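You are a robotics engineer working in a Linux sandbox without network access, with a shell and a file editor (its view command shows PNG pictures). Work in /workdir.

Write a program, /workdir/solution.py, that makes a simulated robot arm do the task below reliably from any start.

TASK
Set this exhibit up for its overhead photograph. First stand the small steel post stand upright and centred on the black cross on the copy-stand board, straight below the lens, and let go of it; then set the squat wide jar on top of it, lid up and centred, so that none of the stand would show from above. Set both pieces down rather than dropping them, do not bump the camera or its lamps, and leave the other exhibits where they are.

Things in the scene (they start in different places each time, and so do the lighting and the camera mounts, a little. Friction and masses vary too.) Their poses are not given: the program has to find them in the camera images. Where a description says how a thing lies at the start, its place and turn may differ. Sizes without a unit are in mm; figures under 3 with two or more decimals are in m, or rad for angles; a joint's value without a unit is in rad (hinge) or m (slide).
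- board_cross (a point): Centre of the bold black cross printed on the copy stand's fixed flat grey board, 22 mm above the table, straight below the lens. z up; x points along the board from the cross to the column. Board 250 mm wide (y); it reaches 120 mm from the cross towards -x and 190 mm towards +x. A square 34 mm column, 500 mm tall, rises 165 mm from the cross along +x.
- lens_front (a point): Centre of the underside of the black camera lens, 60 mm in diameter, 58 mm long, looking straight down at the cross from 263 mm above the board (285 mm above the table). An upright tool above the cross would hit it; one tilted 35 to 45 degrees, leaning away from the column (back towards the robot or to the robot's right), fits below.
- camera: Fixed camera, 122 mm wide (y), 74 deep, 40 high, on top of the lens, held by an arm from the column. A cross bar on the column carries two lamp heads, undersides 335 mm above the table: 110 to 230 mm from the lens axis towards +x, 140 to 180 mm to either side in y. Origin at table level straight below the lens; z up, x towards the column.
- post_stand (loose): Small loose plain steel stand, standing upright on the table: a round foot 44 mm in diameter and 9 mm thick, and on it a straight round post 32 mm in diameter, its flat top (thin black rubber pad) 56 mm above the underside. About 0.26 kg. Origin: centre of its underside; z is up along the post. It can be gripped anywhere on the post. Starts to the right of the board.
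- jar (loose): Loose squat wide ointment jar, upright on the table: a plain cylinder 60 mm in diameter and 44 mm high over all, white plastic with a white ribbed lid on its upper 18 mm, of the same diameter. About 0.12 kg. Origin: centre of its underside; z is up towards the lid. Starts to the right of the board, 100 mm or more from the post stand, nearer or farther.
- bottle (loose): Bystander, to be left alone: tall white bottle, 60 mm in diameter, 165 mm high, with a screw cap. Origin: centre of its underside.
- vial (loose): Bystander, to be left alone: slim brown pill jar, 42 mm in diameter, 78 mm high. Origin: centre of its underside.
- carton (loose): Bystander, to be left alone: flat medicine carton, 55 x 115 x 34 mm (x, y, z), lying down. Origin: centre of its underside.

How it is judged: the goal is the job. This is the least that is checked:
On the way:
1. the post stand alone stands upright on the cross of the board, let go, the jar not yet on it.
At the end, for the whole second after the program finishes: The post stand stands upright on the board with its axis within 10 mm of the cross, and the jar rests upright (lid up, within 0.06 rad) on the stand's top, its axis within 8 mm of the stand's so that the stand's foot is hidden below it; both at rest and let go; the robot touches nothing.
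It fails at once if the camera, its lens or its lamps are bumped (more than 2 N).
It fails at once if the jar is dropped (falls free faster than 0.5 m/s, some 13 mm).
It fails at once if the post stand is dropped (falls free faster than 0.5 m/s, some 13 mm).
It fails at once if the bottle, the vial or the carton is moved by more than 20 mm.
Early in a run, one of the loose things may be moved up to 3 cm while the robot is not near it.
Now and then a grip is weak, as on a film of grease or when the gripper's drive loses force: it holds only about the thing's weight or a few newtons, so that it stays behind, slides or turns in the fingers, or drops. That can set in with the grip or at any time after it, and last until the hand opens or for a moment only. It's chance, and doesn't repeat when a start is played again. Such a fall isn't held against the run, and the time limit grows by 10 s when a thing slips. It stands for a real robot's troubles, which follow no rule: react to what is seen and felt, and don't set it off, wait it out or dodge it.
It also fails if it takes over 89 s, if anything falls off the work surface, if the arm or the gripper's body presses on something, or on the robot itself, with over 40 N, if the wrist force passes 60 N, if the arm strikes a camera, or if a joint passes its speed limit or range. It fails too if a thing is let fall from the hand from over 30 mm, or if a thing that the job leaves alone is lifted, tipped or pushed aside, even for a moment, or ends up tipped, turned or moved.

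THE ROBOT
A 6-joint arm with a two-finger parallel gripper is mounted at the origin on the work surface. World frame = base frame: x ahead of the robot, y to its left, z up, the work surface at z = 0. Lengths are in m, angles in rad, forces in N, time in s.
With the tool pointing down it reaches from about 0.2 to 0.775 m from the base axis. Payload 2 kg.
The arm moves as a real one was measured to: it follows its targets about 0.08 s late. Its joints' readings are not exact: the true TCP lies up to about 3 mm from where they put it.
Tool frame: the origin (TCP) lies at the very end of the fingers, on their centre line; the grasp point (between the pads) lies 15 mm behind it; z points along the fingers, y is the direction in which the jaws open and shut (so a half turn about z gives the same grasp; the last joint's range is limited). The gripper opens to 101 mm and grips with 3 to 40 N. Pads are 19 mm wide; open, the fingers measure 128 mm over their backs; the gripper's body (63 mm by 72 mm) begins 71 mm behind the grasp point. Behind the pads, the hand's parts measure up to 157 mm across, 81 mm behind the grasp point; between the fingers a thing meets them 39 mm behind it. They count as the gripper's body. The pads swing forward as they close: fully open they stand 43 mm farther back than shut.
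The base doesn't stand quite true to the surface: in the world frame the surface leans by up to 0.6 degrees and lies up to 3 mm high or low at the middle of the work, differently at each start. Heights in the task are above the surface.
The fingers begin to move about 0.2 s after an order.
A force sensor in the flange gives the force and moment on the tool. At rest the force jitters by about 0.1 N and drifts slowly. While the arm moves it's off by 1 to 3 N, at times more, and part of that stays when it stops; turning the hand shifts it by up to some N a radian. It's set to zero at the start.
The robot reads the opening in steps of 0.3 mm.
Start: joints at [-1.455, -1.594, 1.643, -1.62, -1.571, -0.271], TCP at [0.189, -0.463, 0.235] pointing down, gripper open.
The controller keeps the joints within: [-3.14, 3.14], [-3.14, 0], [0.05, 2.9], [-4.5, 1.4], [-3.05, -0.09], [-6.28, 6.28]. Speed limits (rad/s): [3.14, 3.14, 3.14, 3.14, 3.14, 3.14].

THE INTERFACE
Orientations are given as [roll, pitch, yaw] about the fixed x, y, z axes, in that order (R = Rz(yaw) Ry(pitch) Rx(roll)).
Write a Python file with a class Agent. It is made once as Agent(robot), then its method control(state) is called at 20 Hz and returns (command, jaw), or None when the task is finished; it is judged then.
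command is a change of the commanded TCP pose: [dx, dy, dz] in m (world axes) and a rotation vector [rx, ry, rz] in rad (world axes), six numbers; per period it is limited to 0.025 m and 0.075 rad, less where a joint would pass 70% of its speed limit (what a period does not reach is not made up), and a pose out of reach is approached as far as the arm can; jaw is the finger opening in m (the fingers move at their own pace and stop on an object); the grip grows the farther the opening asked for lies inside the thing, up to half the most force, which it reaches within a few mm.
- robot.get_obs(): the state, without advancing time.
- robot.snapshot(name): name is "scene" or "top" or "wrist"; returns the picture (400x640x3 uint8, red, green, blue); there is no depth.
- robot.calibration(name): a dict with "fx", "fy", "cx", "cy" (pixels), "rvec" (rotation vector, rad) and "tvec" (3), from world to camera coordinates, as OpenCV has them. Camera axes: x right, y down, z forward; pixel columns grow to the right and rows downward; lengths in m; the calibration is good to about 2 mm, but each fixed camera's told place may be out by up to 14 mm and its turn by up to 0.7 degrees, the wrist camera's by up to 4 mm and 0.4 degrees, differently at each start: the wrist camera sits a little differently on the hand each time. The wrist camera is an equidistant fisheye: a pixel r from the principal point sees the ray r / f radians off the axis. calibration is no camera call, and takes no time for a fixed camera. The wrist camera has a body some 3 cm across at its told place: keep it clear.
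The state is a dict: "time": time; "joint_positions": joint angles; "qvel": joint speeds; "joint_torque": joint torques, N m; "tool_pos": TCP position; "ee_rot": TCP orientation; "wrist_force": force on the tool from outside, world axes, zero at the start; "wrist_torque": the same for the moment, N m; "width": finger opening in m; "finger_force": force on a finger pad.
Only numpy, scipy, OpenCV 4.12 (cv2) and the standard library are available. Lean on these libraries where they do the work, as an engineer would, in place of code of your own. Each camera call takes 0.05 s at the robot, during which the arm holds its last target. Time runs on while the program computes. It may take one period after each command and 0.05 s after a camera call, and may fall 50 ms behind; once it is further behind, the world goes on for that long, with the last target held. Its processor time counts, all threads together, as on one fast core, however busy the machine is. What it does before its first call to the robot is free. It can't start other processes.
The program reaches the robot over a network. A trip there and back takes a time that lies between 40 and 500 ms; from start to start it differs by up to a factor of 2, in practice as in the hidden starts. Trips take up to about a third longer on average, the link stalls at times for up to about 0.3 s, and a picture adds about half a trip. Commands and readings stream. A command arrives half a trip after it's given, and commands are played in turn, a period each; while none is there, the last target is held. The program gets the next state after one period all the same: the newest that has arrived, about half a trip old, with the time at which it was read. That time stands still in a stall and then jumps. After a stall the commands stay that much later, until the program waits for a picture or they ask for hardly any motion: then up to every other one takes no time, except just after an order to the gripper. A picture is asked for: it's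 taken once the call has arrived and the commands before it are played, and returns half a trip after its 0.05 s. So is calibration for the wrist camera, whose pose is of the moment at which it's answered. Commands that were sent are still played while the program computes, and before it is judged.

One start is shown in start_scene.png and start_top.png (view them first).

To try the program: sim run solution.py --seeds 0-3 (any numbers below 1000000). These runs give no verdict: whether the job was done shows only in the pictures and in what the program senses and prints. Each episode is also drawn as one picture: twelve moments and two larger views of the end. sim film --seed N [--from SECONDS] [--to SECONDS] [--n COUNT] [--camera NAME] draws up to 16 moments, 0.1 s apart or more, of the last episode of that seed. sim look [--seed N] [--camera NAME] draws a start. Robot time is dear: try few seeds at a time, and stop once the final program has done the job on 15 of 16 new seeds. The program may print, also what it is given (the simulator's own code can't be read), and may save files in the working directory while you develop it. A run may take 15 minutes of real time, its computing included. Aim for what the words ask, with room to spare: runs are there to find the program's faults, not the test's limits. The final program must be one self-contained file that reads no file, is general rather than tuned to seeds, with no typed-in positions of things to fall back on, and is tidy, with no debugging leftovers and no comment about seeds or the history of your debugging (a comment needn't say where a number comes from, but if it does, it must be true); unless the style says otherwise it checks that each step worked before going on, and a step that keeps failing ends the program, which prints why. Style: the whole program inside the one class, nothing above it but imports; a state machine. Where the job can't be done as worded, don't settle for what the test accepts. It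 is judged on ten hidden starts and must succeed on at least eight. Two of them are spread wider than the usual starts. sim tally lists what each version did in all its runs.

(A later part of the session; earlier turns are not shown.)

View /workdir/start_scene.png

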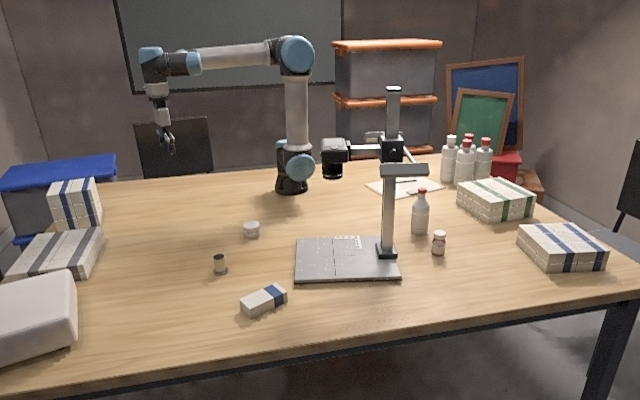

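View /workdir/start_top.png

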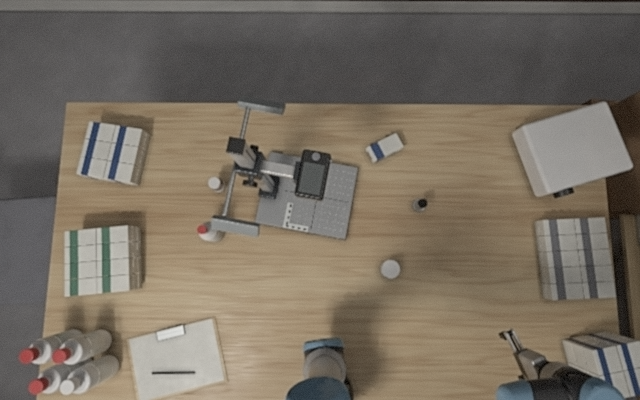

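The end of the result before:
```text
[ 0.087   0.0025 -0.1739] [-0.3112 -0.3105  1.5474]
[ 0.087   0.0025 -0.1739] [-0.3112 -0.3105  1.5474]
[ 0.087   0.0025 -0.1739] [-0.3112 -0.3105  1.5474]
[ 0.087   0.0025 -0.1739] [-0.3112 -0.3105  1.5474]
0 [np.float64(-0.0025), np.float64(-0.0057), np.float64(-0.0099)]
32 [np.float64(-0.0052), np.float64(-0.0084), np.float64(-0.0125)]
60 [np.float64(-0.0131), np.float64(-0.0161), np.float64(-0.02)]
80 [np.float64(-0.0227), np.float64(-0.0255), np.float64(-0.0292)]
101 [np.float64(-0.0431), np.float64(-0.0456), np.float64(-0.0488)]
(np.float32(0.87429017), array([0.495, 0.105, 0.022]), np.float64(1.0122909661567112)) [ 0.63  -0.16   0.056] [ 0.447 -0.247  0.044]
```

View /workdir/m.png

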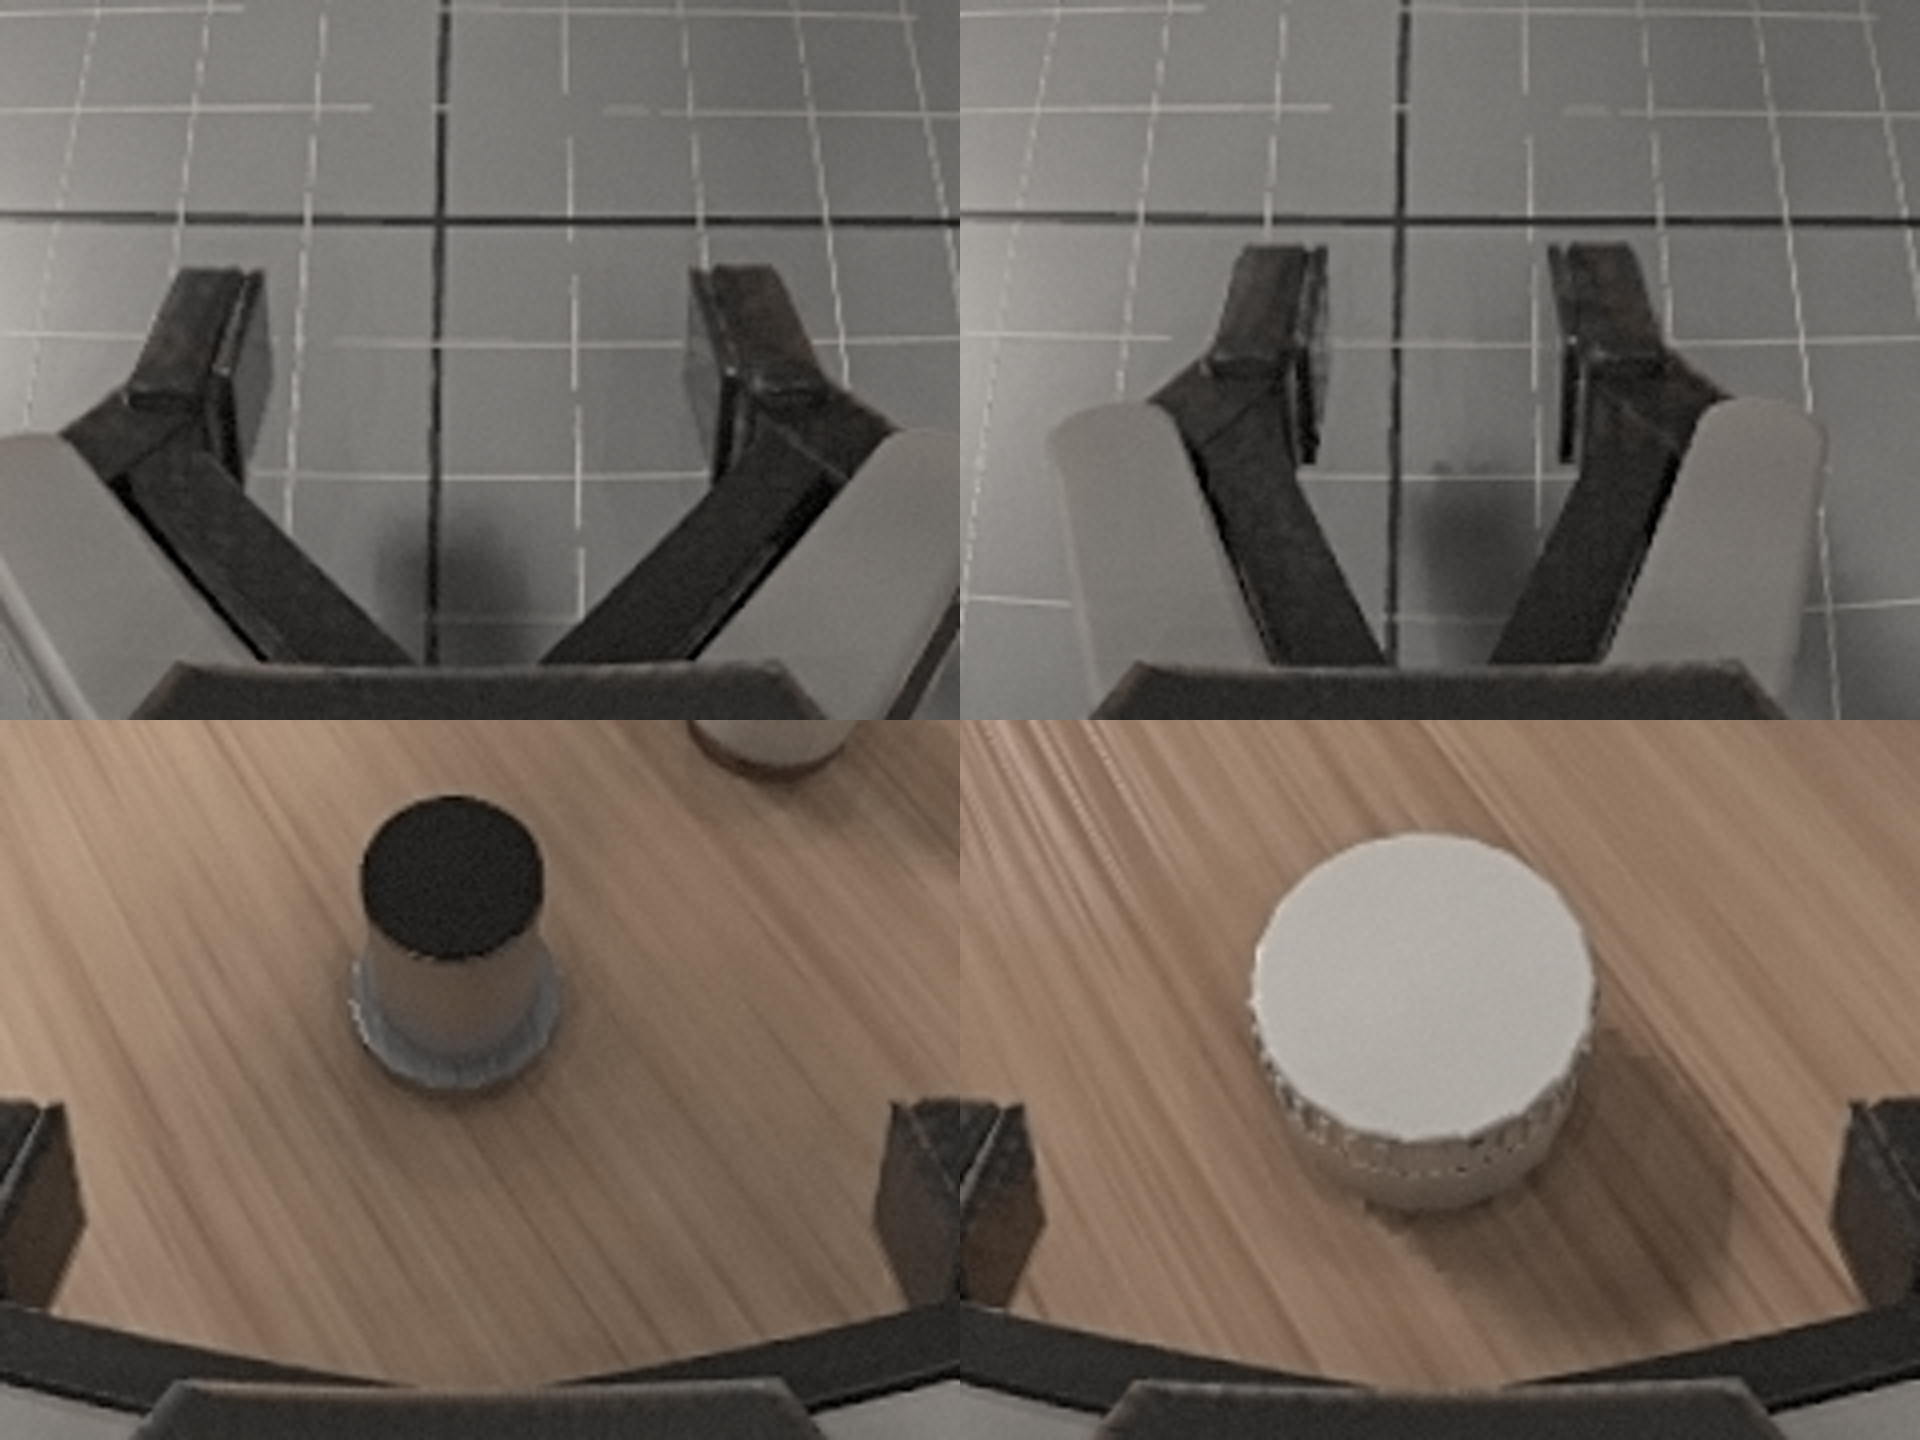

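```bash
cd /workdir; cat > solution.py <<'E'
from collections import Counter
from itertools import product
from types import SimpleNamespace

import cv2
import numpy as np
from scipy.ndimage import gaussian_filter1d
from scipy.optimize import least_squares
from scipy.spatial import cKDTree
from scipy.spatial.transform import Rotation


class Agent:
    """Stands the post on the copy stand's cross, then the jar on the post.

    A state machine: each state is a generator that yields one command per period and
    returns the name of the next state. Each piece goes through

        locate > grasp > lift > carry > align > place > inspect

    and gets back to locate (by way of park, recover or search) when a check fails.

    A hand pose is [x, y, z, heading, tilt]: the TCP, the direction the fingers point to
    in plan, and their angle from straight down. The jaws open horizontally and the wrist
    camera rides on top. A piece's position is the centre of its top face.
    """

    PERIOD = 0.05
    UP = np.array([0.0, 0.0, 1.0])
    BOARD_HEIGHT = 0.022
    BOARD_HALF = np.array([0.155, 0.125])
    BOARD_MIDDLE = np.array([0.035, 0.0])   # from the cross
    BYSTANDER_HEIGHT = 0.165                # the tallest one, assumed for all
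    BACK_OFF = 0.07                         # from a grasp to the pose that looks at it
    STAGING = 0.083                         # a carried piece pauses this far before the cross
    HOVER = 0.008                           # gap from which a piece is lowered by feel
    CREEP = 0.005                           # speed of that descent
    TOUCH = 2.5                             # rise in force that means contact
    CENTRED = 0.004                         # largest accepted placing error
    MAX_FAILURES = 4                        # per state and piece

    # Spheres (x, y, z, radius) round the hand and wrist, in the tool frame.
    HAND = np.array([
        [0, 0.042, -0.028, 0.013], [0, -0.042, -0.028, 0.013],
        [0, 0.055, -0.065, 0.018], [0, -0.055, -0.065, 0.018],
        [0, 0.055, -0.095, 0.020], [0, -0.055, -0.095, 0.020],
        [0, 0, -0.115, 0.042], [0, 0, -0.17, 0.045], [0, 0, -0.23, 0.05],
        [0, 0, -0.33, 0.08], [0.087, 0, -0.174, 0.02]])

    def __init__(self, robot):
        self.robot = robot
        # rim: radius of the top face as it shows. grip: how far below the top the pads
        # hold, above the centre of mass. depth: how far behind the TCP the pads then are.
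        # tilt: enough to keep the wrist camera clear of the lens.
        self.post = SimpleNamespace(
            name="post stand", height=0.056, radius=0.022, rim=0.016, width=0.032, white=False,
            grip=0.019, depth=0.017, opening=0.066, tilt=np.radians(48), top=None)
        self.jar = SimpleNamespace(
            name="jar", height=0.044, radius=0.030, rim=0.030, width=0.060, white=True,
            grip=0.018, depth=0.025, opening=0.090, tilt=np.radians(55), top=None)
        self.piece = self.post
        self.cross = self.yaw = None        # the board's pose
        self.clutter = None                 # plan points covered by bystanders
        self.top_offset = np.zeros(3)       # wrist camera's findings minus top camera's
        self.obstacles = []
        self.mount = None                   # wrist camera on the hand
        self.held = None                    # top of the held piece, tool frame
        self.seat = None                    # where the piece's underside is to rest
        self.obs = self.pose = self.jaw = None
        self.failures = Counter()
        self.states = {state.__name__: state for state in (
            self.survey, self.sight_cross, self.locate, self.grasp, self.lift, self.carry,
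            self.align, self.place, self.inspect, self.park, self.recover, self.search)}
        self.state = "survey"
        self.steps = self.survey()

    def control(self, state):
        self.obs = state
        while self.state in self.states:
            try:
                return next(self.steps), self.jaw
            except StopIteration as end:
                self.state = end.value
                if self.state in self.states:
                    self.steps = self.states[self.state]()
        return None

    def retry(self, reason, state):
        """Count a failed check; go on with the given state unless it keeps failing."""
        key = self.state, self.piece.name
        self.failures[key] += 1
        if self.failures[key] >= self.MAX_FAILURES:
            return self.give_up(f"{reason} ({self.failures[key]} failed tries)")
        print(f"{self.obs['time']:.1f} s, {self.state}, {self.piece.name}: {reason}")
        return state

    def give_up(self, reason):
        print(f"Giving up in {self.state}, {self.piece.name}: {reason}")
        return "failed"

    # ---------------------------------------------------------------- states

    def survey(self):
        """Find the board, the pieces and the bystanders roughly, from above."""
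        self.pose = np.r_[self.obs["tool_pos"], self.obs["ee_rot"][2], 0.0]
        self.jaw = self.post.opening
        yield from self.wait(1)
        view = self.make_view(self.robot.snapshot("top"), self.robot.calibration("top"))
        if not self.spot_board(view):
            return self.retry("the board is not in the top picture", "survey")
        for piece in (self.post, self.jar):
            grid = self.grid((0.2, 0.85), (-0.6, 0.25), piece.height, 0.003)
            score = self.disc_scores(view, grid, piece, 0.006, 0.006 if piece.white else 0.018)
            score[self.behind_stand(view, grid)] = 0
            if score.max() < 0.08:
                return self.retry(f"the {piece.name} is not in the top picture", "survey")
            piece.top = grid.reshape(-1, 3)[score.argmax()]
        self.clutter = self.spot_clutter(view)
        return "sight_cross"

    def sight_cross(self):
        """Measure the cross from close by, and correct the rough map by the difference."""
        heading = self.placing_heading()
        spot = self.cross - 0.15 * self.direction(heading) + 0.11 * self.UP
        yield from self.move(np.r_[spot, heading, self.post.tilt], speed=0.25)
        rough = self.cross
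        if not self.measure_cross((yield from self.look())):
            return self.retry("the cross is not in the wrist picture", "sight_cross")
        shift = self.cross - rough
        self.clutter += shift[:2]
        for piece in (self.post, self.jar):
            piece.top = piece.top + shift
        return "locate"

    def locate(self):
        """Line the open hand up behind the piece and measure where it stands now."""
        piece = self.piece
        self.jaw = piece.opening
        for _ in range(3):
            goal = self.grasp_pose(piece.top, self.picking_heading())
            if not (self.lens_safe(goal) and self.lens_safe(self.backed_off(goal))):
                return self.give_up("it can't be reached without touching the camera")
            for pose in self.route(self.backed_off(goal)):
                yield from self.move(pose, speed=0.22)
            view = yield from self.look()
            top = self.find(view, piece, piece.top, 0.06)
            if top is None:
                return self.retry("it is not where it was last seen", "search")
            moved, piece.top = np.linalg.norm(top - piece.top), top
            if piece is self.post:
                top = self.find(view, self.jar, self.jar.top, 0.05)
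                self.jar.top = self.jar.top if top is None else top
            if moved < 0.015 and abs(self.picking_heading() - self.pose[3]) < 0.3:
                break
        return "grasp"

    def grasp(self):
        """Slide the fingers in along their length and close them on the piece."""
        piece = self.piece
        goal = self.grasp_pose(piece.top, self.pose[3])
        yield from self.move(self.backed_off(goal, 0.055))
        if not (yield from self.move(goal, speed=0.06, abort=self.force_guard(12))):
            yield from self.move(self.backed_off(goal))
            return self.retry("the hand met something on the way in", "locate")
        yield from self.settle()
        yield from self.set_jaw(piece.width - 0.012)
        if abs(self.obs["width"] - piece.width) > 0.004:
            yield from self.let_go()
            return self.retry("the fingers did not close on it", "locate")
        self.held = self.to_tool(piece.top)
        if self.measure_slip((yield from self.look())) is None:
            yield from self.let_go()
            return self.retry("it is not seen between the fingers", "locate")
        return "lift"

    def lift(self):
        """Raise the piece a little and see that it came along."""
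        yield from self.move(self.shifted(self.pose, 0.009 * self.UP), speed=0.03)
        slip = self.measure_slip((yield from self.look()))
        if self.dropped():
            return self.retry("it slid out of the fingers", "recover")
        if slip is None or slip > 0.003:
            return self.retry("it did not rise with the hand", "park")
        return "carry"

    def carry(self):
        """Bring the piece low over the board, short of the cross."""
        heading = self.placing_heading()
        spot = self.cross - self.STAGING * self.direction(heading) + 0.012 * self.UP
        for pose in self.route(self.seating_pose(spot, heading)):
            if not (yield from self.move(pose, speed=0.14, abort=self.dropped)):
                return self.retry("it slid out of the fingers", "recover")
        return "align"

    def align(self):
        """Measure the held piece and its seat in one picture, so that camera errors cancel."""
        view = yield from self.look()
        slip = self.measure_slip(view)
        if self.dropped():
            return self.retry("it slid out of the fingers", "recover")
        if slip is None or slip > 0.003:
            return self.retry("it shifted in the fingers", "park")
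        cross_seen = self.measure_cross(view)
        if self.piece is self.post:
            self.seat = self.cross
            return "place"
        self.seat = self.find(view, self.post, self.post.top, 0.04)
        if self.seat is None:
            return self.retry("the post stand is not seen upright on the board", "park")
        self.post.top = self.seat
        if cross_seen and np.linalg.norm((self.seat - self.cross)[:2]) > 2 * self.CENTRED:
            state = yield from self.park()
            state = self.retry("the post stand is no longer on the cross", state)
            self.piece = self.post
            return state
        return "place"

    def place(self):
        """Move over the seat, check the grip once more, set the piece down and let go."""
        above = self.seating_pose(self.seat + self.HOVER * self.UP, self.pose[3])
        raised = self.shifted(self.pose, max(above[2] - self.pose[2], 0) * self.UP)
        blocked = self.force_guard(8)
        for pose in (raised, above):
            yield from self.move(pose, speed=0.09, abort=lambda: self.dropped() or blocked())
        slip = self.measure_slip((yield from self.look()))
        if self.dropped():
            return self.retry("it slid out of the fingers", "recover")
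        if slip is None or slip > 0.004 or not np.allclose(self.pose, above, atol=0.002):
            yield from self.move(raised, speed=0.09)
            return self.retry("it shifted in the fingers", "park")
        yield from self.move(self.seating_pose(self.seat + 0.005 * self.UP, self.pose[3]))
        touched = yield from self.touch_down(0.014)
        if self.dropped():
            return self.retry("it slid out of the fingers", "recover")
        if not touched:
            print(f"No contact felt under the {self.piece.name}; checking by sight")
        yield from self.let_go()
        return "inspect"

    def inspect(self):
        """See that the released piece stands centred on its seat."""
        piece = self.piece
        top = self.find((yield from self.look()), piece, piece.top, 0.04)
        if top is None:
            return self.retry("it is not standing where it was let go", "search")
        piece.top = top
        if not self.seated():
            return self.retry("it is not centred on its seat", "locate")
        error = 1000 * np.linalg.norm((top - self.seat)[:2])
        print(f"{self.obs['time']:.1f} s: the {piece.name} is set, seen {error:.1f} mm off centre")
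        if piece is self.jar:
            return "done"
        self.piece, self.seat = self.jar, None
        return "locate"

    def park(self):
        """Set a badly held piece down where it is, to grip it afresh."""
        top = self.to_world(self.held)
        gap = top[2] - self.piece.height - self.support_height(top)
        if gap > 0.025:
            goal = self.shifted(self.pose, (0.025 - gap) * self.UP)
            yield from self.move(goal, speed=0.04, abort=self.force_guard(6))
        yield from self.touch_down(np.clip(gap, 0, 0.025) + 0.005)
        yield from self.let_go()
        return "locate"

    def recover(self):
        """Open the emptied hand and draw it back from where the piece came down."""
        yield from self.let_go()
        top = self.piece.top
        top[2] = self.support_height(top) + self.piece.height
        return "search"

    def search(self):
        """Look widely for the piece, from farther back each time."""
        top = self.find((yield from self.look()), self.piece, self.piece.top, 0.15)
        if top is None:
            yield from self.move(self.shifted(
                self.pose, 0.02 * self.UP - 0.05 * self.direction(self.pose[3])))
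            return self.retry("it is not seen standing upright", "search")
        self.piece.top = top
        return "inspect" if self.seated() else "locate"

    # ---------------------------------------------------------------- checks

    def dropped(self):
        return self.obs["width"] < self.piece.width - 0.006

    def force_guard(self, limit):
        """A test for the wrist force having changed by more than the limit from now."""
        rest = self.obs["wrist_force"]
        return lambda: np.linalg.norm(self.obs["wrist_force"] - rest) > limit

    def seated(self):
        if self.seat is None:
            return False
        error = self.piece.top - self.piece.height * self.UP - self.seat
        return np.linalg.norm(error[:2]) < self.CENTRED and abs(error[2]) < 0.008

    def support_height(self, point):
        """Height of what the current piece would rest on below a point."""
        if self.piece is self.jar and np.linalg.norm((point - self.post.top)[:2]) < self.post.rim:
            return self.post.top[2]
        on_board = self.board_distance(self.to_board(point)) < 0
        return self.cross[2] - (0 if on_board else self.BOARD_HEIGHT)

    # ---------------------------------------------------------------- motion

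    def wait(self, periods):
        for _ in range(periods):
            yield np.zeros(6)

    def step_to(self, pose):
        """The command that takes the commanded pose to the given one."""
        turn = self.orientation(pose) * self.orientation(self.pose).inv()
        command = np.r_[pose[:3] - self.pose[:3], turn.as_rotvec()]
        self.pose = pose
        return command

    def move(self, goal, speed=0.12, abort=None):
        """Move straight, easing in and out. Returns False if abort() cut it short."""
        start, change = self.pose, goal - self.pose
        length, turn = np.linalg.norm(change[:3]), np.linalg.norm(change[3:])
        duration = max(length / speed, turn / 0.8, np.sqrt(5 * length), np.sqrt(turn))
        for phase in np.linspace(0, np.pi, int(duration / self.PERIOD) + 2)[1:]:
            if abort and abort():
                return False
            yield self.step_to(start + change * (1 - np.cos(phase)) / 2)
        return True

    def settle(self):
        """Wait for the arm to arrive; make up for any motion that the controller cut."""
        still, last = 0, self.obs
        for _ in range(60):
            yield np.zeros(6)
            error = self.pose[:3] - self.obs["tool_pos"]
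            turn = (self.orientation(self.pose) * self.read_orientation().inv()).as_rotvec()
            if np.linalg.norm(error) < 0.0002 and np.linalg.norm(turn) < 0.001:
                return
            if self.obs["time"] > last["time"]:
                moved = np.abs(self.obs["joint_positions"] - last["joint_positions"]).max()
                still, last = (still + 1 if moved < 1e-4 else 0), self.obs
            if still >= 16:
                if np.linalg.norm(error) < 0.002 and np.linalg.norm(turn) < 0.005:
                    return
                still = 0
                for _ in range(10):
                    yield np.r_[error, turn] / 10

    def set_jaw(self, opening):
        """Order an opening and wait until the fingers have moved and stopped."""
        self.jaw = opening
        first = last = self.obs
        while self.obs["time"] - first["time"] < 2.0:
            yield np.zeros(6)
            if abs(self.obs["width"] - last["width"]) > 0.0004:
                last = self.obs
            elif last is not first and self.obs["time"] - last["time"] > 0.2:
                return

    def touch_down(self, reach):
        """Creep down until the piece is felt to rest, then take the pressure off again."""
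        yield from self.settle()
        forces = []
        for _ in range(4):
            yield np.zeros(6)
            forces.append(self.obs["wrist_force"][2])
        floor = self.pose[2] - reach
        while self.pose[2] > floor and not self.dropped():
            yield self.step_to(self.shifted(self.pose, -self.CREEP * self.PERIOD * self.UP))
            force = self.obs["wrist_force"][2]
            if force - np.median(forces[-20:]) > self.TOUCH:
                overrun = self.obs["tool_pos"][2] - self.pose[2]
                yield self.step_to(self.shifted(self.pose, overrun * self.UP))
                return True
            forces.append(force)
        return False

    def let_go(self):
        """Open the fingers and draw them back along their length."""
        if self.held is not None:
            self.piece.top, self.held = self.to_world(self.held), None
        yield from self.set_jaw(self.piece.opening)
        yield from self.move(self.backed_off(self.pose), speed=0.08)

    # ---------------------------------------------------------------- geometry

    @staticmethod
    def direction(angle):
        return np.stack([np.cos(angle), np.sin(angle), np.zeros_like(angle)], axis=-1)

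    @staticmethod
    def orientation(pose):
        return Rotation.from_euler("xyz", [np.pi, -pose[4], pose[3]])

    @staticmethod
    def shifted(pose, offset):
        return pose + np.r_[offset, 0, 0]

    @staticmethod
    def grid(x_range, y_range, z, step):
        x, y = np.meshgrid(np.arange(*x_range, step), np.arange(*y_range, step), indexing="ij")
        return np.dstack([x, y, np.full_like(x, z)])

    def read_orientation(self):
        return Rotation.from_euler("xyz", self.obs["ee_rot"])

    def to_tool(self, point):
        return self.orientation(self.pose).inv().apply(point - self.pose[:3])

    def to_world(self, point):
        return self.orientation(self.pose).apply(point) + self.pose[:3]

    def to_board(self, points):
        return (points - self.cross) @ Rotation.from_euler("z", self.yaw).as_matrix()

    def from_board(self, points):
        return points @ Rotation.from_euler("z", self.yaw).as_matrix().T + self.cross

    def board_distance(self, local):
        """How far points, in the board's frame, lie outside its outline."""
        return (np.abs(local[..., :2] - self.BOARD_MIDDLE) - self.BOARD_HALF).max(axis=-1)

    def backed_off(self, pose, distance=BACK_OFF):
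        return self.shifted(pose, self.orientation(pose).apply([0, 0, -distance]))

    def grasp_pose(self, top, heading):
        pads = np.r_[top - self.piece.grip * self.UP, heading, self.piece.tilt]
        return self.backed_off(pads, -self.piece.depth)

    def seating_pose(self, underside, heading):
        """The pose that puts the held piece's underside at a point."""
        pose = np.r_[underside + self.piece.height * self.UP, heading, self.piece.tilt]
        return self.shifted(pose, -self.orientation(pose).apply(self.held))

    # ---------------------------------------------------------------- planning

    def map_obstacles(self):
        """Model the scene as groups of upright cylinders, each with a wanted margin."""
        def group(points, radius, low, high, margin, optics=False):
            return SimpleNamespace(tree=cKDTree(np.atleast_2d(points)[:, :2]), radius=radius,
                                   low=table + low, high=table + high, margin=margin, optics=optics)

        table = self.cross[2] - self.BOARD_HEIGHT
        other = self.jar if self.piece is self.post else self.post
        board = self.grid((-0.11, 0.181), (-0.115, 0.116), 0, 0.01).reshape(-1, 3)
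        body = [[0, -0.025, 0], [0, 0.025, 0], [0.08, 0, 0]]
        lamps = list(product((0.13, 0.17, 0.21), (-0.16, 0.16), (0,)))
        self.obstacles = [
            group(self.cross, 0.03, 0.285, 0.343, 0.02, optics=True),
            group(self.from_board(body), 0.052, 0.343, 0.39, 0.03, optics=True),
            group(self.from_board(lamps), 0.03, 0.335, 0.38, 0.04, optics=True),
            group(self.from_board([0.165, 0, 0]), 0.04, 0, 0.53, 0.03),
            group(self.from_board(board), 0.012, 0, self.BOARD_HEIGHT, 0.01),
            group(other.top, other.radius + 0.012, 0, other.top[2] - table, 0.015)]
        if len(self.clutter):
            self.obstacles.append(group(self.clutter, 0.005, 0, self.BYSTANDER_HEIGHT, 0.04))

    def gaps(self, poses):
        """Least distance from the hand and its load to each obstacle group, for each pose."""
        parts, ball, disc = self.HAND[:, :3], self.HAND[:, 3], np.zeros(len(self.HAND))
        if self.held is not None:
            underside = self.to_tool(self.to_world(self.held) - self.piece.height * self.UP)
            parts = np.vstack([parts, underside])
            ball, disc = np.r_[ball, 0], np.r_[disc, self.piece.radius]
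        poses = np.array(poses)
        angles = np.c_[np.full(len(poses), np.pi), -poses[:, 4], poses[:, 3]]
        points = parts @ Rotation.from_euler("xyz", angles).inv().as_matrix() + poses[:, None, :3]
        gaps = []
        for group in self.obstacles:
            across = group.tree.query(points[..., :2])[0] - group.radius - disc
            along = np.maximum(group.low - points[..., 2], points[..., 2] - group.high)
            outside = np.hypot(np.maximum(across, 0), np.maximum(along, 0))
            gaps.append((outside + np.minimum(np.maximum(across, along), 0) - ball).min(axis=1))
        return np.array(gaps)

    def crowding(self, poses):
        """Mean squared intrusion into the obstacles' margins, in square millimetres."""
        margins = np.array([[group.margin] for group in self.obstacles])
        return 1e6 * (np.maximum(margins - self.gaps(poses), 0) ** 2).sum(axis=0).mean()

    def lens_safe(self, pose):
        return self.gaps([pose])[[group.optics for group in self.obstacles]].min() > 0.004

    def best_heading(self, top, wanted, span):
        """The heading near the wanted one with most room round the hand and the arm."""
        def cost(heading):
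            pose = self.grasp_pose(top, heading)
            wrist_reach = np.linalg.norm(self.backed_off(pose, 0.333)[:2])
            folded = 1000 * max(0.35 - wrist_reach, wrist_reach - 0.76, 0)
            crowding = self.crowding([pose, self.backed_off(pose, 0.03)])
            return crowding + 0.2 * folded ** 2 + 60 * (heading - wanted) ** 2

        self.map_obstacles()
        return min(wanted + np.linspace(-span, span, 21), key=cost)

    def placing_heading(self):
        stack = self.post.height + (self.jar.height if self.piece is self.jar else 0)
        return self.best_heading(self.cross + stack * self.UP, self.yaw, 0.7)

    def picking_heading(self):
        top = self.piece.top
        if self.board_distance(self.to_board(top)) < 0:
            return self.best_heading(top, self.yaw, 0.7)
        across_reach = np.arctan2(top[1], top[0]) + np.pi / 2
        return self.best_heading(top, min(self.yaw, across_reach), 0.9)

    def route(self, goal):
        """Waypoints to a pose (up, across, down): as low and direct as there is room for."""
        def waypoints(rise, bow):
            height = max(self.pose[2], goal[2]) + rise
            first, last = (self.shifted(p, (height - p[2]) * self.UP) for p in (self.pose, goal))
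            middle = (first + last) / 2
            left = self.direction(middle[3] + np.pi / 2)
            return [first] + ([self.shifted(middle, bow * left)] if bow else []) + [last, goal]

        def cost(choice):
            path = waypoints(*choice)[:-1]
            count = 24 // (len(path) - 1)
            poses = np.vstack([np.linspace(a, b, count) for a, b in zip(path, path[1:])])
            return 10 * self.crowding(poses) + 600 * choice[0] + 300 * abs(choice[1])

        self.map_obstacles()
        choices = product((0, 0.015, 0.03, 0.06), (0, 0.05, 0.1, -0.05))
        return waypoints(*min(choices, key=cost))

    # ---------------------------------------------------------------- pictures

    @staticmethod
    def make_view(image, calibration, fisheye=False):
        turn = Rotation.from_rotvec(calibration["rvec"]).inv()
        return SimpleNamespace(
            image=image.astype(np.float32), fisheye=fisheye, turn=turn,
            origin=-turn.apply(calibration["tvec"]),
            focal=np.array([calibration["fx"], calibration["fy"]]),
            centre=np.array([calibration["cx"], calibration["cy"]]))

    def look(self):
        """Come to rest and take a wrist picture."""
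        yield from self.settle()
        image = self.robot.snapshot("wrist")
        if self.mount is None:
            self.mount = (self.robot.calibration("wrist"), self.obs["tool_pos"],
                          self.read_orientation())
        yield np.zeros(6)
        calibration, position, orientation = self.mount
        view = self.make_view(image, calibration, fisheye=True)
        since = self.read_orientation() * orientation.inv()
        view.origin = self.obs["tool_pos"] + since.apply(view.origin - position)
        view.turn = since * view.turn
        return view

    @staticmethod
    def sample(view, points):
        """The colours seen at a 2-D array of world points."""
        rays = (points - view.origin) @ view.turn.as_matrix()
        if view.fisheye:
            off_axis = np.linalg.norm(rays[..., :2], axis=-1, keepdims=True) + 1e-9
            flat = rays[..., :2] / off_axis * np.arctan2(off_axis, rays[..., 2:])
        else:
            flat = rays[..., :2] / rays[..., 2:]
        pixels = (flat * view.focal + view.centre).astype(np.float32)
        return cv2.remap(view.image, pixels, None, cv2.INTER_LINEAR,
                         borderMode=cv2.BORDER_REPLICATE)

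    @staticmethod
    def onto_plane(view, points, anchor, normal):
        """Slide points along their lines of sight onto a plane."""
        rays = points - view.origin
        return view.origin + rays * (((anchor - view.origin) @ normal) / (rays @ normal))[..., None]

    @staticmethod
    def warmth(colours):
        """High on the wooden table, near zero on grey, white and black things."""
        return (colours[..., 0] - colours[..., 2]) / (colours[..., 0] + colours[..., 2] + 10)

    @staticmethod
    def likeness(colours, piece):
        """Higher on the piece's top face (white lid, black pad) than round it."""
        return np.log(colours[..., 2] + 10) if piece.white else -np.log(colours.max(axis=-1) + 10)

    def spot_board(self, view):
        """Match the board's outline to the grey region of the top picture."""
        grid = self.grid((0.15, 0.95), (-0.5, 0.55), self.BOARD_HEIGHT, 0.005)
        warmth = self.warmth(self.sample(view, grid))
        grey = np.clip(1.6 - 2 * warmth / np.median(warmth), 0, 1)
        patch = self.grid((-0.26, 0.261), (-0.26, 0.261), 0, 0.005)
        best = 0
        for yaw in np.radians(np.arange(-10, 140, 2)):
            distance = self.board_distance(patch @ Rotation.from_euler("z", yaw).as_matrix())
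            inner, outer = (np.abs(distance + side) < 0.0125 for side in (0.0125, -0.0125))
            kernel = (inner / inner.sum() - outer / outer.sum()).astype(np.float32)
            score = cv2.filter2D(grey, -1, kernel)
            if score.max() > best:
                best, self.yaw, self.cross = score.max(), yaw, grid.reshape(-1, 3)[score.argmax()]
        return best > 0.4

    def behind_stand(self, view, grid):
        """Which points the top camera sees the board, the camera or the lamps in place of."""
        x, y, _ = np.moveaxis(self.to_board(self.onto_plane(view, grid, 0.36 * self.UP, self.UP)), 2, 0)
        camera = (x > -0.055) & (np.abs(y) < 0.08)
        lamps = (x > 0.09) & (np.abs(y) < 0.2)
        return (self.board_distance(self.to_board(grid)) < 0.012) | (camera | lamps) & (x < 0.3)

    def spot_clutter(self, view):
        """Plan points of everything on the table but the copy stand and the two pieces."""
        grid = self.grid((0.27, 0.88), (-0.8, 0.4), 0.02, 0.008)
        warmth = self.warmth(self.sample(view, grid))
        covered = (warmth < 0.5 * np.median(warmth)) & ~self.behind_stand(view, grid)
        for piece in (self.post, self.jar):
            covered &= np.linalg.norm((grid - piece.top)[..., :2], axis=2) > piece.radius + 0.02
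        covered = cv2.medianBlur(covered.astype(np.uint8), 3)
        return grid[covered > 0][:, :2]

    def disc_scores(self, view, grid, piece, inset, outset):
        """How well each grid point suits as the centre of the piece's plain top face."""
        def ring(radius):
            shifts = self.direction(np.arange(16) * np.pi / 8) * radius / step
            return np.array([
                cv2.warpAffine(level, np.array([[1, 0, dx], [0, 1, dy]]), level.shape[::-1],
                               borderMode=cv2.BORDER_REPLICATE) for dx, dy, _ in shifts])

        step = grid[1, 0, 0] - grid[0, 0, 0]
        level = cv2.GaussianBlur(self.likeness(self.sample(view, grid), piece), (0, 0), 0.7)
        inner, outer = ring(piece.rim - inset), ring(piece.rim + outset)
        weaker_half = np.sort(inner - outer, axis=0)[:8].mean(axis=0)
        return weaker_half - inner.std(axis=0) - np.abs(level - inner.mean(axis=0))

    def candidates(self, view, piece, guess, reach):
        """Fitted top faces near a guess, the most promising first."""
        span = (-reach - piece.rim, reach + piece.rim)
        grid = guess + self.grid(span, span, 0, 0.002)
        score = self.disc_scores(view, grid, piece, 0.005, 0.005)
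        score[np.abs(grid - guess).max(axis=2) > reach] = -np.inf
        for _ in range(3):
            centre = grid.reshape(-1, 3)[score.argmax()]
            score[np.linalg.norm(grid - centre, axis=2) < 0.008] = -np.inf
            face = self.fit_rim(view, piece, centre)
            if face is not None:
                yield face

    def fit_rim(self, view, piece, centre):
        """Fit the circle of the top face: its centre (depth from its size) and its lean."""
        def misfit(centre, normal=self.UP):
            flat = self.onto_plane(view, edge, centre, normal)
            return 1000 * (np.linalg.norm(flat - centre, axis=1) - piece.rim)

        spokes = self.direction(np.arange(72) * np.pi / 36)
        for window in (0.007, 0.004, 0.003):
            radii = piece.rim + np.arange(-window, window, 0.0001)
            colours = self.sample(view, centre + spokes[:, None] * radii[:, None])
            level = colours[..., 2] if piece.white else -colours.mean(axis=2)
            fall = -gaussian_filter1d(level, 5, axis=1, order=1, mode="nearest")
            strong = fall > np.maximum(0.35 * fall.max(axis=1, keepdims=True), 0.3)
            peaks = (strong & (fall >= np.roll(fall, -1, axis=1)))[:, :-1]
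            edge = (centre + spokes * radii[peaks.argmax(axis=1), None])[peaks.any(axis=1)]
            if len(edge) < 36:
                return None
            centre = least_squares(misfit, centre, loss="cauchy", f_scale=100 * window,
                                   max_nfev=20).x
        ahead = self.direction(self.pose[3])
        leaning = least_squares(lambda p: misfit(p[:3], self.UP + p[3] * ahead), np.r_[centre, 0],
                                loss="cauchy", f_scale=0.3, x_scale=[1, 1, 1, 20], max_nfev=20)
        support = (np.abs(leaning.fun) < 0.7).sum() / len(spokes)
        if support < 0.6:
            return None
        return SimpleNamespace(centre=centre, lean=np.arctan(leaning.x[3]), support=support)

    def find(self, view, piece, guess, reach):
        """Where the piece stands upright on the table, the board or the post, or None."""
        levels = self.cross[2] + piece.height + np.array([-self.BOARD_HEIGHT, 0])
        for face in self.candidates(view, piece, guess, reach):
            resting = np.abs(face.centre[2] - levels).min() < 0.014
            stacked = np.linalg.norm(face.centre - piece.height * self.UP - self.post.top) < 0.02
            if abs(face.lean) < 0.25 and (resting or stacked):
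                return face.centre
        return None

    def measure_slip(self, view):
        """Update where the piece sits in the hand; returns how far it moved, None if unseen."""
        expected = self.to_world(self.held)
        for face in self.candidates(view, self.piece, expected, 0.02):
            slip = np.linalg.norm(face.centre - expected)
            if slip < 0.035:
                self.held = self.to_tool(face.centre)
                return slip
        return None

    def measure_cross(self, view):
        """Refine the board's pose from the cross's lines; its side edges give the height."""
        def darkness(points, size):
            level = np.log(self.sample(view, points).mean(axis=2) + 10)
            return cv2.morphologyEx(cv2.GaussianBlur(level, (0, 0), 0.7), cv2.MORPH_BLACKHAT,
                                    np.ones(size, np.uint8))

        def strips(stations, across):
            offsets = np.arange(-0.01, 0.01, 0.0002)[:, None] * across
            return self.from_board(np.array(list(stations))[:, None] + offsets)

        def peaks(points, strength, least):
            found = points[np.arange(len(points)), strength.argmax(axis=1)]
            return found[strength.max(axis=1) > least]

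        def misfit(p):
            turn = Rotation.from_euler("z", p[3]).as_matrix()
            a, b, c = ((self.onto_plane(view, points, p[:3], self.UP) - p[:3]) @ turn
                       for points in marks)
            return 1000 * np.r_[a[:, 1], b[:, 0], np.abs(c[:, 1]) - self.BOARD_HALF[1]]

        before = self.cross, self.yaw
        grid = self.from_board(self.grid((-0.06, 0.06), (-0.06, 0.06), 0, 0.001))
        row = gaussian_filter1d(darkness(grid, (9, 1)).mean(axis=1), 2).argmax()
        column = gaussian_filter1d(darkness(grid, (1, 9)).mean(axis=0), 2).argmax()
        self.cross = grid[row, column]
        along = np.arange(-0.1, 0.1, 0.004)
        for _ in range(2):
            lines = (strips(product(along, [0], [0]), [0, 1, 0]),
                     strips(product([0], along, [0]), [1, 0, 0]))
            marks = [peaks(line, gaussian_filter1d(darkness(line, (1, 41)), 4), 0.12)
                     for line in lines]
            sides = np.vstack([
                strips(product(along + 0.04, [side * self.BOARD_HALF[1]], [0]), [0, side, 0])
                for side in (1, -1)])
            rise = gaussian_filter1d(self.warmth(self.sample(view, sides)), 6, order=1)
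            marks.append(peaks(sides, rise, 0.002))
            if min(map(len, marks)) < 12:
                break
            fit = least_squares(misfit, np.r_[self.cross, self.yaw], loss="cauchy",
                                x_scale=[1, 1, 1, 10], max_nfev=30)
            self.cross, self.yaw = fit.x[:3], fit.x[3]
        else:
            agreeing = np.split(np.abs(fit.fun) < 1.2, np.cumsum([len(m) for m in marks[:2]]))
            if min(map(np.sum, agreeing)) >= 12 and abs(self.cross[2] - self.BOARD_HEIGHT) < 0.018:
                return True
        self.cross, self.yaw = before
        return False
E
cat > a3.py <<'E'
import pickle,numpy as np,time
from solution import Agent
np.set_printoptions(precision=4,suppress=True)
D,B,p,j=pickle.load(open('d/p1.pkl','rb'))
a=Agent(None); a.pose=np.r_[0,0,0,B[2],.9]
rays={'post stand':[],'jar':[],'c':[]}
for tag,im,k,st in D:
    v=a.make_view(im,k,True); a.cross,a.yaw=B[1],B[2]; t=time.process_time()
    ok=a.measure_cross(v); print(tag,ok,a.cross,a.yaw,time.process_time()-t)
    if ok and tag!='w': rays['c'].append((v.origin,a.cross))
    for pc,g in ((a.post,p),(a.jar,j)):
        t=time.process_time(); f=next(a.candidates(v,pc,g,.06),None)
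        if f and tag!='w': print('    ',pc.name,f,time.process_time()-t); rays[pc.name].append((v.origin,f.centre))
for n,r in rays.items():
    A=0;b=0
    for o,c in r: d=(c-o)/np.linalg.norm(c-o); M=np.eye(3)-np.outer(d,d); A=A+M; b=b+M@o
    print(n,np.linalg.solve(A,b))
E
python3 a3.py
```

```text
b0 True [0.4833 0.1002 0.0217] 1.010379332765319 0.020599399999999823
     post stand namespace(centre=array([ 0.6275, -0.1497,  0.0593]), lean=np.float64(0.011369589892002959), support=np.float64(0.9722222222222222)) 0.016102719999999904
b1 True [0.4836 0.0992 0.022 ] 1.0105896933354592 0.017614300000000194
     post stand namespace(centre=array([ 0.6273, -0.1479,  0.0607]), lean=np.float64(-0.006061152083860507), support=np.float64(0.9722222222222222)) 0.01539113999999997
b2 True [0.4837 0.0989 0.0224] 1.0110537899839973 0.017930890000000144
     post stand namespace(centre=array([ 0.6276, -0.1468,  0.0602]), lean=np.float64(-0.007326423368277173), support=np.float64(0.6527777777777778)) 0.013866340000000088
w True [0.4837 0.0989 0.0224] 1.011430547234418 0.01699733999999986
w True [0.4837 0.0989 0.0224] 1.0111568041631942 0.01699185999999986
w True [0.4837 0.0989 0.0224] 1.0109839910312832 0.017113939999999994
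w True [0.4836 0.099  0.0224] 1.0098940564353525 0.017662190000000022
p0 True [0.4853 0.0854 0.0333] 1.0059457630911626 0.019122489999999992
     post stand namespace(centre=array([ 0.6306, -0.1529,  0.0599]), lean=np.float64(-0.06938044691008262), support=np.float64(0.9861111111111112)) 0.01457016000000011
p1 True [0.4866 0.0842 0.0335] 1.005419855491709 0.021117300000000006
     post stand namespace(centre=array([ 0.6309, -0.153 ,  0.06  ]), lean=np.float64(-0.07148123131685273), support=np.float64(0.9861111111111112)) 0.014877210000000085
j0 True [0.481  0.0954 0.0258] 1.0118425267095918 0.019998329999999953
     post stand namespace(centre=array([ 0.6258, -0.1545,  0.0604]), lean=np.float64(-0.02646529028044907), support=np.float64(0.8055555555555556)) 0.01800343999999998
     jar namespace(centre=array([ 0.443 , -0.2503,  0.037 ]), lean=np.float64(1.6430614313347526e-05), support=np.float64(0.9861111111111112)) 0.015116939999999968
j1 True [0.4817 0.0966 0.0256] 1.0266851551555198 0.019757110000000022
     post stand namespace(centre=array([ 0.6259, -0.1546,  0.0603]), lean=np.float64(-0.025295005368958276), support=np.float64(0.9166666666666666)) 0.015786479999999825
     jar namespace(centre=array([ 0.4428, -0.2511,  0.0382]), lean=np.float64(0.0014852759063112603), support=np.float64(1.0)) 0.014303650000000001
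post stand [ 0.6319 -0.1502  0.0556]
jar [ 0.4419 -0.2523  0.0414]
c [0.4825 0.0982 0.0245]
```

```bash
cd /workdir; python3 - <<'E'
s=open('solution.py').read()
def R(a,b):
    global s
    assert s.count(a)==1,a; s=s.replace(a,b)
R('''        # rim: radius of the top face as it shows. grip: how far below the top the pads
        # hold, above the centre of mass. depth: how far behind the TCP the pads then are.
        # tilt: enough to keep the wrist camera clear of the lens.
''','''        # rim: radius of the top face. skirt: how far its colour runs down the side.
        # grip: how far below the top the pads hold, which is above the centre of mass.
        # depth: how far behind the TCP the pads then are.
        # tilt: enough to keep the wrist camera clear of the lens.
''')
R('''rim=0.016, width=0.032, white=False,
            grip''','''width=0.032, rim=0.016, skirt=0.002,
            white=False, grip''')
R('''rim=0.030, width=0.060, white=True,
            grip''','''width=0.060, rim=0.0292, skirt=0.0,
            white=True, grip''')
R('''            flat = self.onto_plane(view, edge, centre, normal)
            return 1000 * (np.linalg.norm(flat - centre, axis=1) - piece.rim)
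''','''            hubs = centre - piece.skirt * near[:, None] * normal
            flat = self.onto_plane(view, edge, hubs, normal)
            return 1000 * (np.linalg.norm(flat - hubs, axis=1) - piece.rim)
''')
R('''                return None
            centre = least''','''                return None
            near = (edge - centre) @ (view.origin - centre) > 0
            centre = least''')
R('''        self.top_offset = np.zeros(3)       # wrist camera's findings minus top camera's
''','')
open('solution.py','w').write(s)
E
python3 a3.py | grep -v "^w"
cat > tail.py <<'E'

import pickle
np.set_printoptions(precision=4,suppress=True,linewidth=200)
Base=Agent
class Agent(Base):
    def __init__(s,r):
        super().__init__(r); s.L=[]; s.V=[]; s.prev=None; s.key=None
    def control(s,st):
        try: out=super().control(st)
        except Exception:
            import traceback; print(traceback.format_exc()); out=None
        s.L.append((s.state,s.piece.name,st,s.pose,s.jaw))
        if s.state!=s.prev: print('#%.1f'%st['time'],s.state,s.pose,'w %.4f f %.1f'%(st['width'],st['finger_force'])); s.prev=s.state
        if out is None or (st['time']>85 and len(s.L)%40==0) or abs(st['wrist_force']).max()>45:
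            pickle.dump((s.L,s.V),open('d/r%s.pkl'%s.key,'wb')); print('key',s.key)
        return out
    def spot_board(s,v):
        r=super().spot_board(v); s.key='%d_%d'%(s.cross[0]*1000,s.cross[1]*1000); return r
    def look(s):
        v=yield from super().look()
        s.V.append((s.state,s.piece.name,s.obs['time'],s.pose,dict(vars(v),image=v.image.astype('u1')),s.cross,s.yaw,s.post.top,s.jar.top,s.held)); return v
    def candidates(s,v,p,g,r):
        for f in super().candidates(v,p,g,r):
            print('#     ',p.name,f.centre,'d',((f.centre-g)*1000).round(1),'lean %.3f sup %.2f'%(f.lean,getattr(f,'support',0))); yield f
    def measure_cross(s,v):
        r=super().measure_cross(v); print('#      cross',r,s.cross,'%.3f'%s.yaw); return r
E
cat > go.sh <<'E'
cat solution.py tail.py > dev.py; sim run dev.py --seeds $1 > last.log; cat last.log >> all.log
E
sh go.sh 0; cat last.log
```

```text
b0 True [0.4833 0.1002 0.0217] 1.010379332765319 0.020114990000000166
     post stand namespace(centre=array([ 0.6373, -0.1502,  0.0503]), lean=np.float64(0.04799566745444635), support=np.float64(0.9305555555555556)) 0.017425049999999942
b1 True [0.4836 0.0992 0.022 ] 1.0105896933354592 0.016124569999999894
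     post stand namespace(centre=array([ 0.6361, -0.1525,  0.0525]), lean=np.float64(0.01045866460915108), support=np.float64(0.9166666666666666)) 0.01529120000000006
b2 True [0.4837 0.0989 0.0224] 1.0110537899839973 0.016450699999999818
     post stand namespace(centre=array([ 0.6344, -0.152 ,  0.0554]), lean=np.float64(0.00809090542770244), support=np.float64(0.6388888888888888)) 0.014496150000000041
p0 True [0.4853 0.0854 0.0333] 1.0059457630911626 0.01625319000000003
     post stand namespace(centre=array([ 0.6322, -0.1501,  0.0557]), lean=np.float64(-0.009341299085432568), support=np.float64(0.9861111111111112)) 0.012960500000000152
p1 True [0.4866 0.0842 0.0335] 1.005419855491709 0.01892074999999993
     post stand namespace(centre=array([ 0.6321, -0.1508,  0.0567]), lean=np.float64(-0.010953859314682766), support=np.float64(0.9722222222222222)) 0.012411450000000102
j0 True [0.481  0.0954 0.0258] 1.0118425267095918 0.01790641000000015
     post stand namespace(centre=array([ 0.637 , -0.1451,  0.0514]), lean=np.float64(0.048633643413966095), support=np.float64(0.8194444444444444)) 0.01956475999999996
     jar namespace(centre=array([ 0.4413, -0.2532,  0.0434]), lean=np.float64(0.0013694947931953741), support=np.float64(0.9861111111111112)) 0.013427199999999972
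j1 True [0.4817 0.0966 0.0256] 1.0266851551555198 0.016755060000000155
     post stand namespace(centre=array([ 0.6429, -0.1411,  0.0481]), lean=np.float64(0.037896070651492836), support=np.float64(0.8888888888888888)) 0.017841119999999933
     jar namespace(centre=array([ 0.4415, -0.2533,  0.0435]), lean=np.float64(0.001585250853553691), support=np.float64(0.9861111111111112)) 0.01268021000000008
post stand [ 0.6318 -0.1503  0.0566]
jar [ 0.4419 -0.2523  0.0414]
c [0.4825 0.0982 0.0245]
seed 0: ran (48.03 s, 0.28 s of it while the program computed)
  peaks (forces smoothed over 0.04 s; joint_speed as a share of its limit): {'wrist_N': 19.95, 'joint_speed': 0.4}
  printed:
    #0.0 survey [ 0.1886 -0.4631  0.235  -1.184   0.    ] w 0.1008 f 0.0
    #0.0 sight_cross [ 0.1888 -0.4627  0.2349 -1.1824  0.0006] w 0.1008 f 0.0
    #      cross True [0.4834 0.0997 0.022 ] 1.011
    #4.2 locate [ 0.4155 -0.0222  0.132   1.0123  0.8378] w 0.0659 f 0.0
    #      post stand [ 0.6324 -0.1502  0.0562] d [15.1 14.   0.2] lean 0.011 sup 0.99
    #      post stand [ 0.6322 -0.1505  0.0564] d [-0.2 -0.3  0.2] lean 0.022 sup 0.99
    #7.5 grasp [ 0.6119 -0.183   0.072   1.0111  0.8378] w 0.0659 f 0.0
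    #      post stand [ 0.6332 -0.1521  0.0587] d [ 1.  -1.6  2.4] lean -0.041 sup 0.83
    #10.3 lift [ 0.6389 -0.1398  0.0264  1.0111  0.8378] w 0.0312 f 16.1
    #      post stand [ 0.633  -0.1523  0.0592] d [-0.3 -0.1 -8.5] lean 0.046 sup 0.89
    11.2 s, lift, post stand: it did not rise with the hand
    #11.2 park [ 0.6389 -0.1398  0.035   1.0111  0.8378] w 0.0312 f 16.0
    #13.7 locate [ 0.6113 -0.1839  0.0813  1.0111  0.8378] w 0.0659 f 0.0
    #      post stand [ 0.633  -0.1514  0.057 ] d [ 0.   0.8 -1.6] lean 0.007 sup 0.97
    #14.7 grasp [ 0.6125 -0.1849  0.0743  1.0111  0.8378] w 0.0659 f 0.0
    #      post stand [ 0.6344 -0.1524  0.0584] d [ 1.4 -1.   1.3] lean -0.015 sup 0.85
    #17.4 lift [ 0.6397 -0.1407  0.0271  1.0111  0.8378] w 0.0310 f 20.7
    #      post stand [ 0.6342 -0.1522  0.0666] d [-0.2  0.2 -0.8] lean -0.007 sup 0.83
    #19.4 carry [ 0.6397 -0.1407  0.0368  1.0111  0.8378] w 0.0310 f 20.4
    #21.7 align [0.4448 0.0409 0.0591 1.0111 0.8378] w 0.0310 f 20.4
    #      post stand [0.4389 0.0287 0.0919] d [-0.4 -0.7  1.8] lean -0.003 sup 0.75
    #      cross True [0.4839 0.0995 0.0222] 1.010
    #22.1 place [0.4448 0.0409 0.0591 1.0111 0.8378] w 0.0310 f 20.4
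    #      post stand [0.4839 0.0997 0.0857] d [ 0.1  0.2 -0.5] lean -0.015 sup 0.72
    #29.6 inspect [0.4621 0.0675 0.096  1.0111 0.8378] w 0.0659 f 0.0
    #      post stand [0.4835 0.0994 0.0809] d [-0.3 -0.1 -0.5] lean -0.004 sup 0.96
    30.1 s: the post stand is set, seen 0.4 mm off centre
    #30.1 locate [0.4621 0.0675 0.096  1.0111 0.8378] w 0.0659 f 0.0
    #      jar [ 0.4418 -0.2528  0.0433] d [ 7.4 -1.5 -0.7] lean 0.001 sup 0.97
    #33.2 grasp [ 0.4155 -0.282   0.0514  1.0103  0.9599] w 0.0900 f 0.0
    #      jar [ 0.4432 -0.2535  0.0437] d [ 1.4 -0.8  0.4] lean 0.009 sup 1.00
    #36.0 lift [ 0.4527 -0.2354  0.0114  1.0103  0.9599] w 0.0594 f 22.7
    #      jar [ 0.443  -0.2535  0.0526] d [-0.2  0.  -0.2] lean 0.007 sup 1.00
    #37.0 carry [ 0.4527 -0.2354  0.0209  1.0103  0.9599] w 0.0594 f 22.5
    #39.5 align [0.4494 0.0473 0.0456 1.0103 0.9599] w 0.0594 f 22.5
    #      jar [0.4397 0.0291 0.0784] d [-0.1 -0.1  0.2] lean 0.008 sup 1.00
    #      cross False [0.4839 0.0995 0.0222] 1.010
    #      post stand [0.4854 0.1025 0.0778] d [ 1.8  3.2 -3.1] lean 0.024 sup 0.93
    #40.0 place [0.4494 0.0473 0.0465 1.0103 0.9599] w 0.0594 f 22.5
    #      jar [0.4853 0.1026 0.1296] d [-0.1  0.  -0.2] lean 0.013 sup 0.97
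    #46.0 inspect [0.4647 0.0722 0.1303 1.0103 0.9599] w 0.0900 f 0.0
    #      jar [0.4848 0.1026 0.1224] d [-0.6  0.  -0.3] lean -0.006 sup 0.96
    46.6 s: the jar is set, seen 0.6 mm off centre
    #46.6 done [0.4647 0.0722 0.1303 1.0103 0.9599] w 0.0900 f 0.0
    key 495_105
seed 0 drawn, picture: /workdir/pics/film_3_0.png
1 run
```

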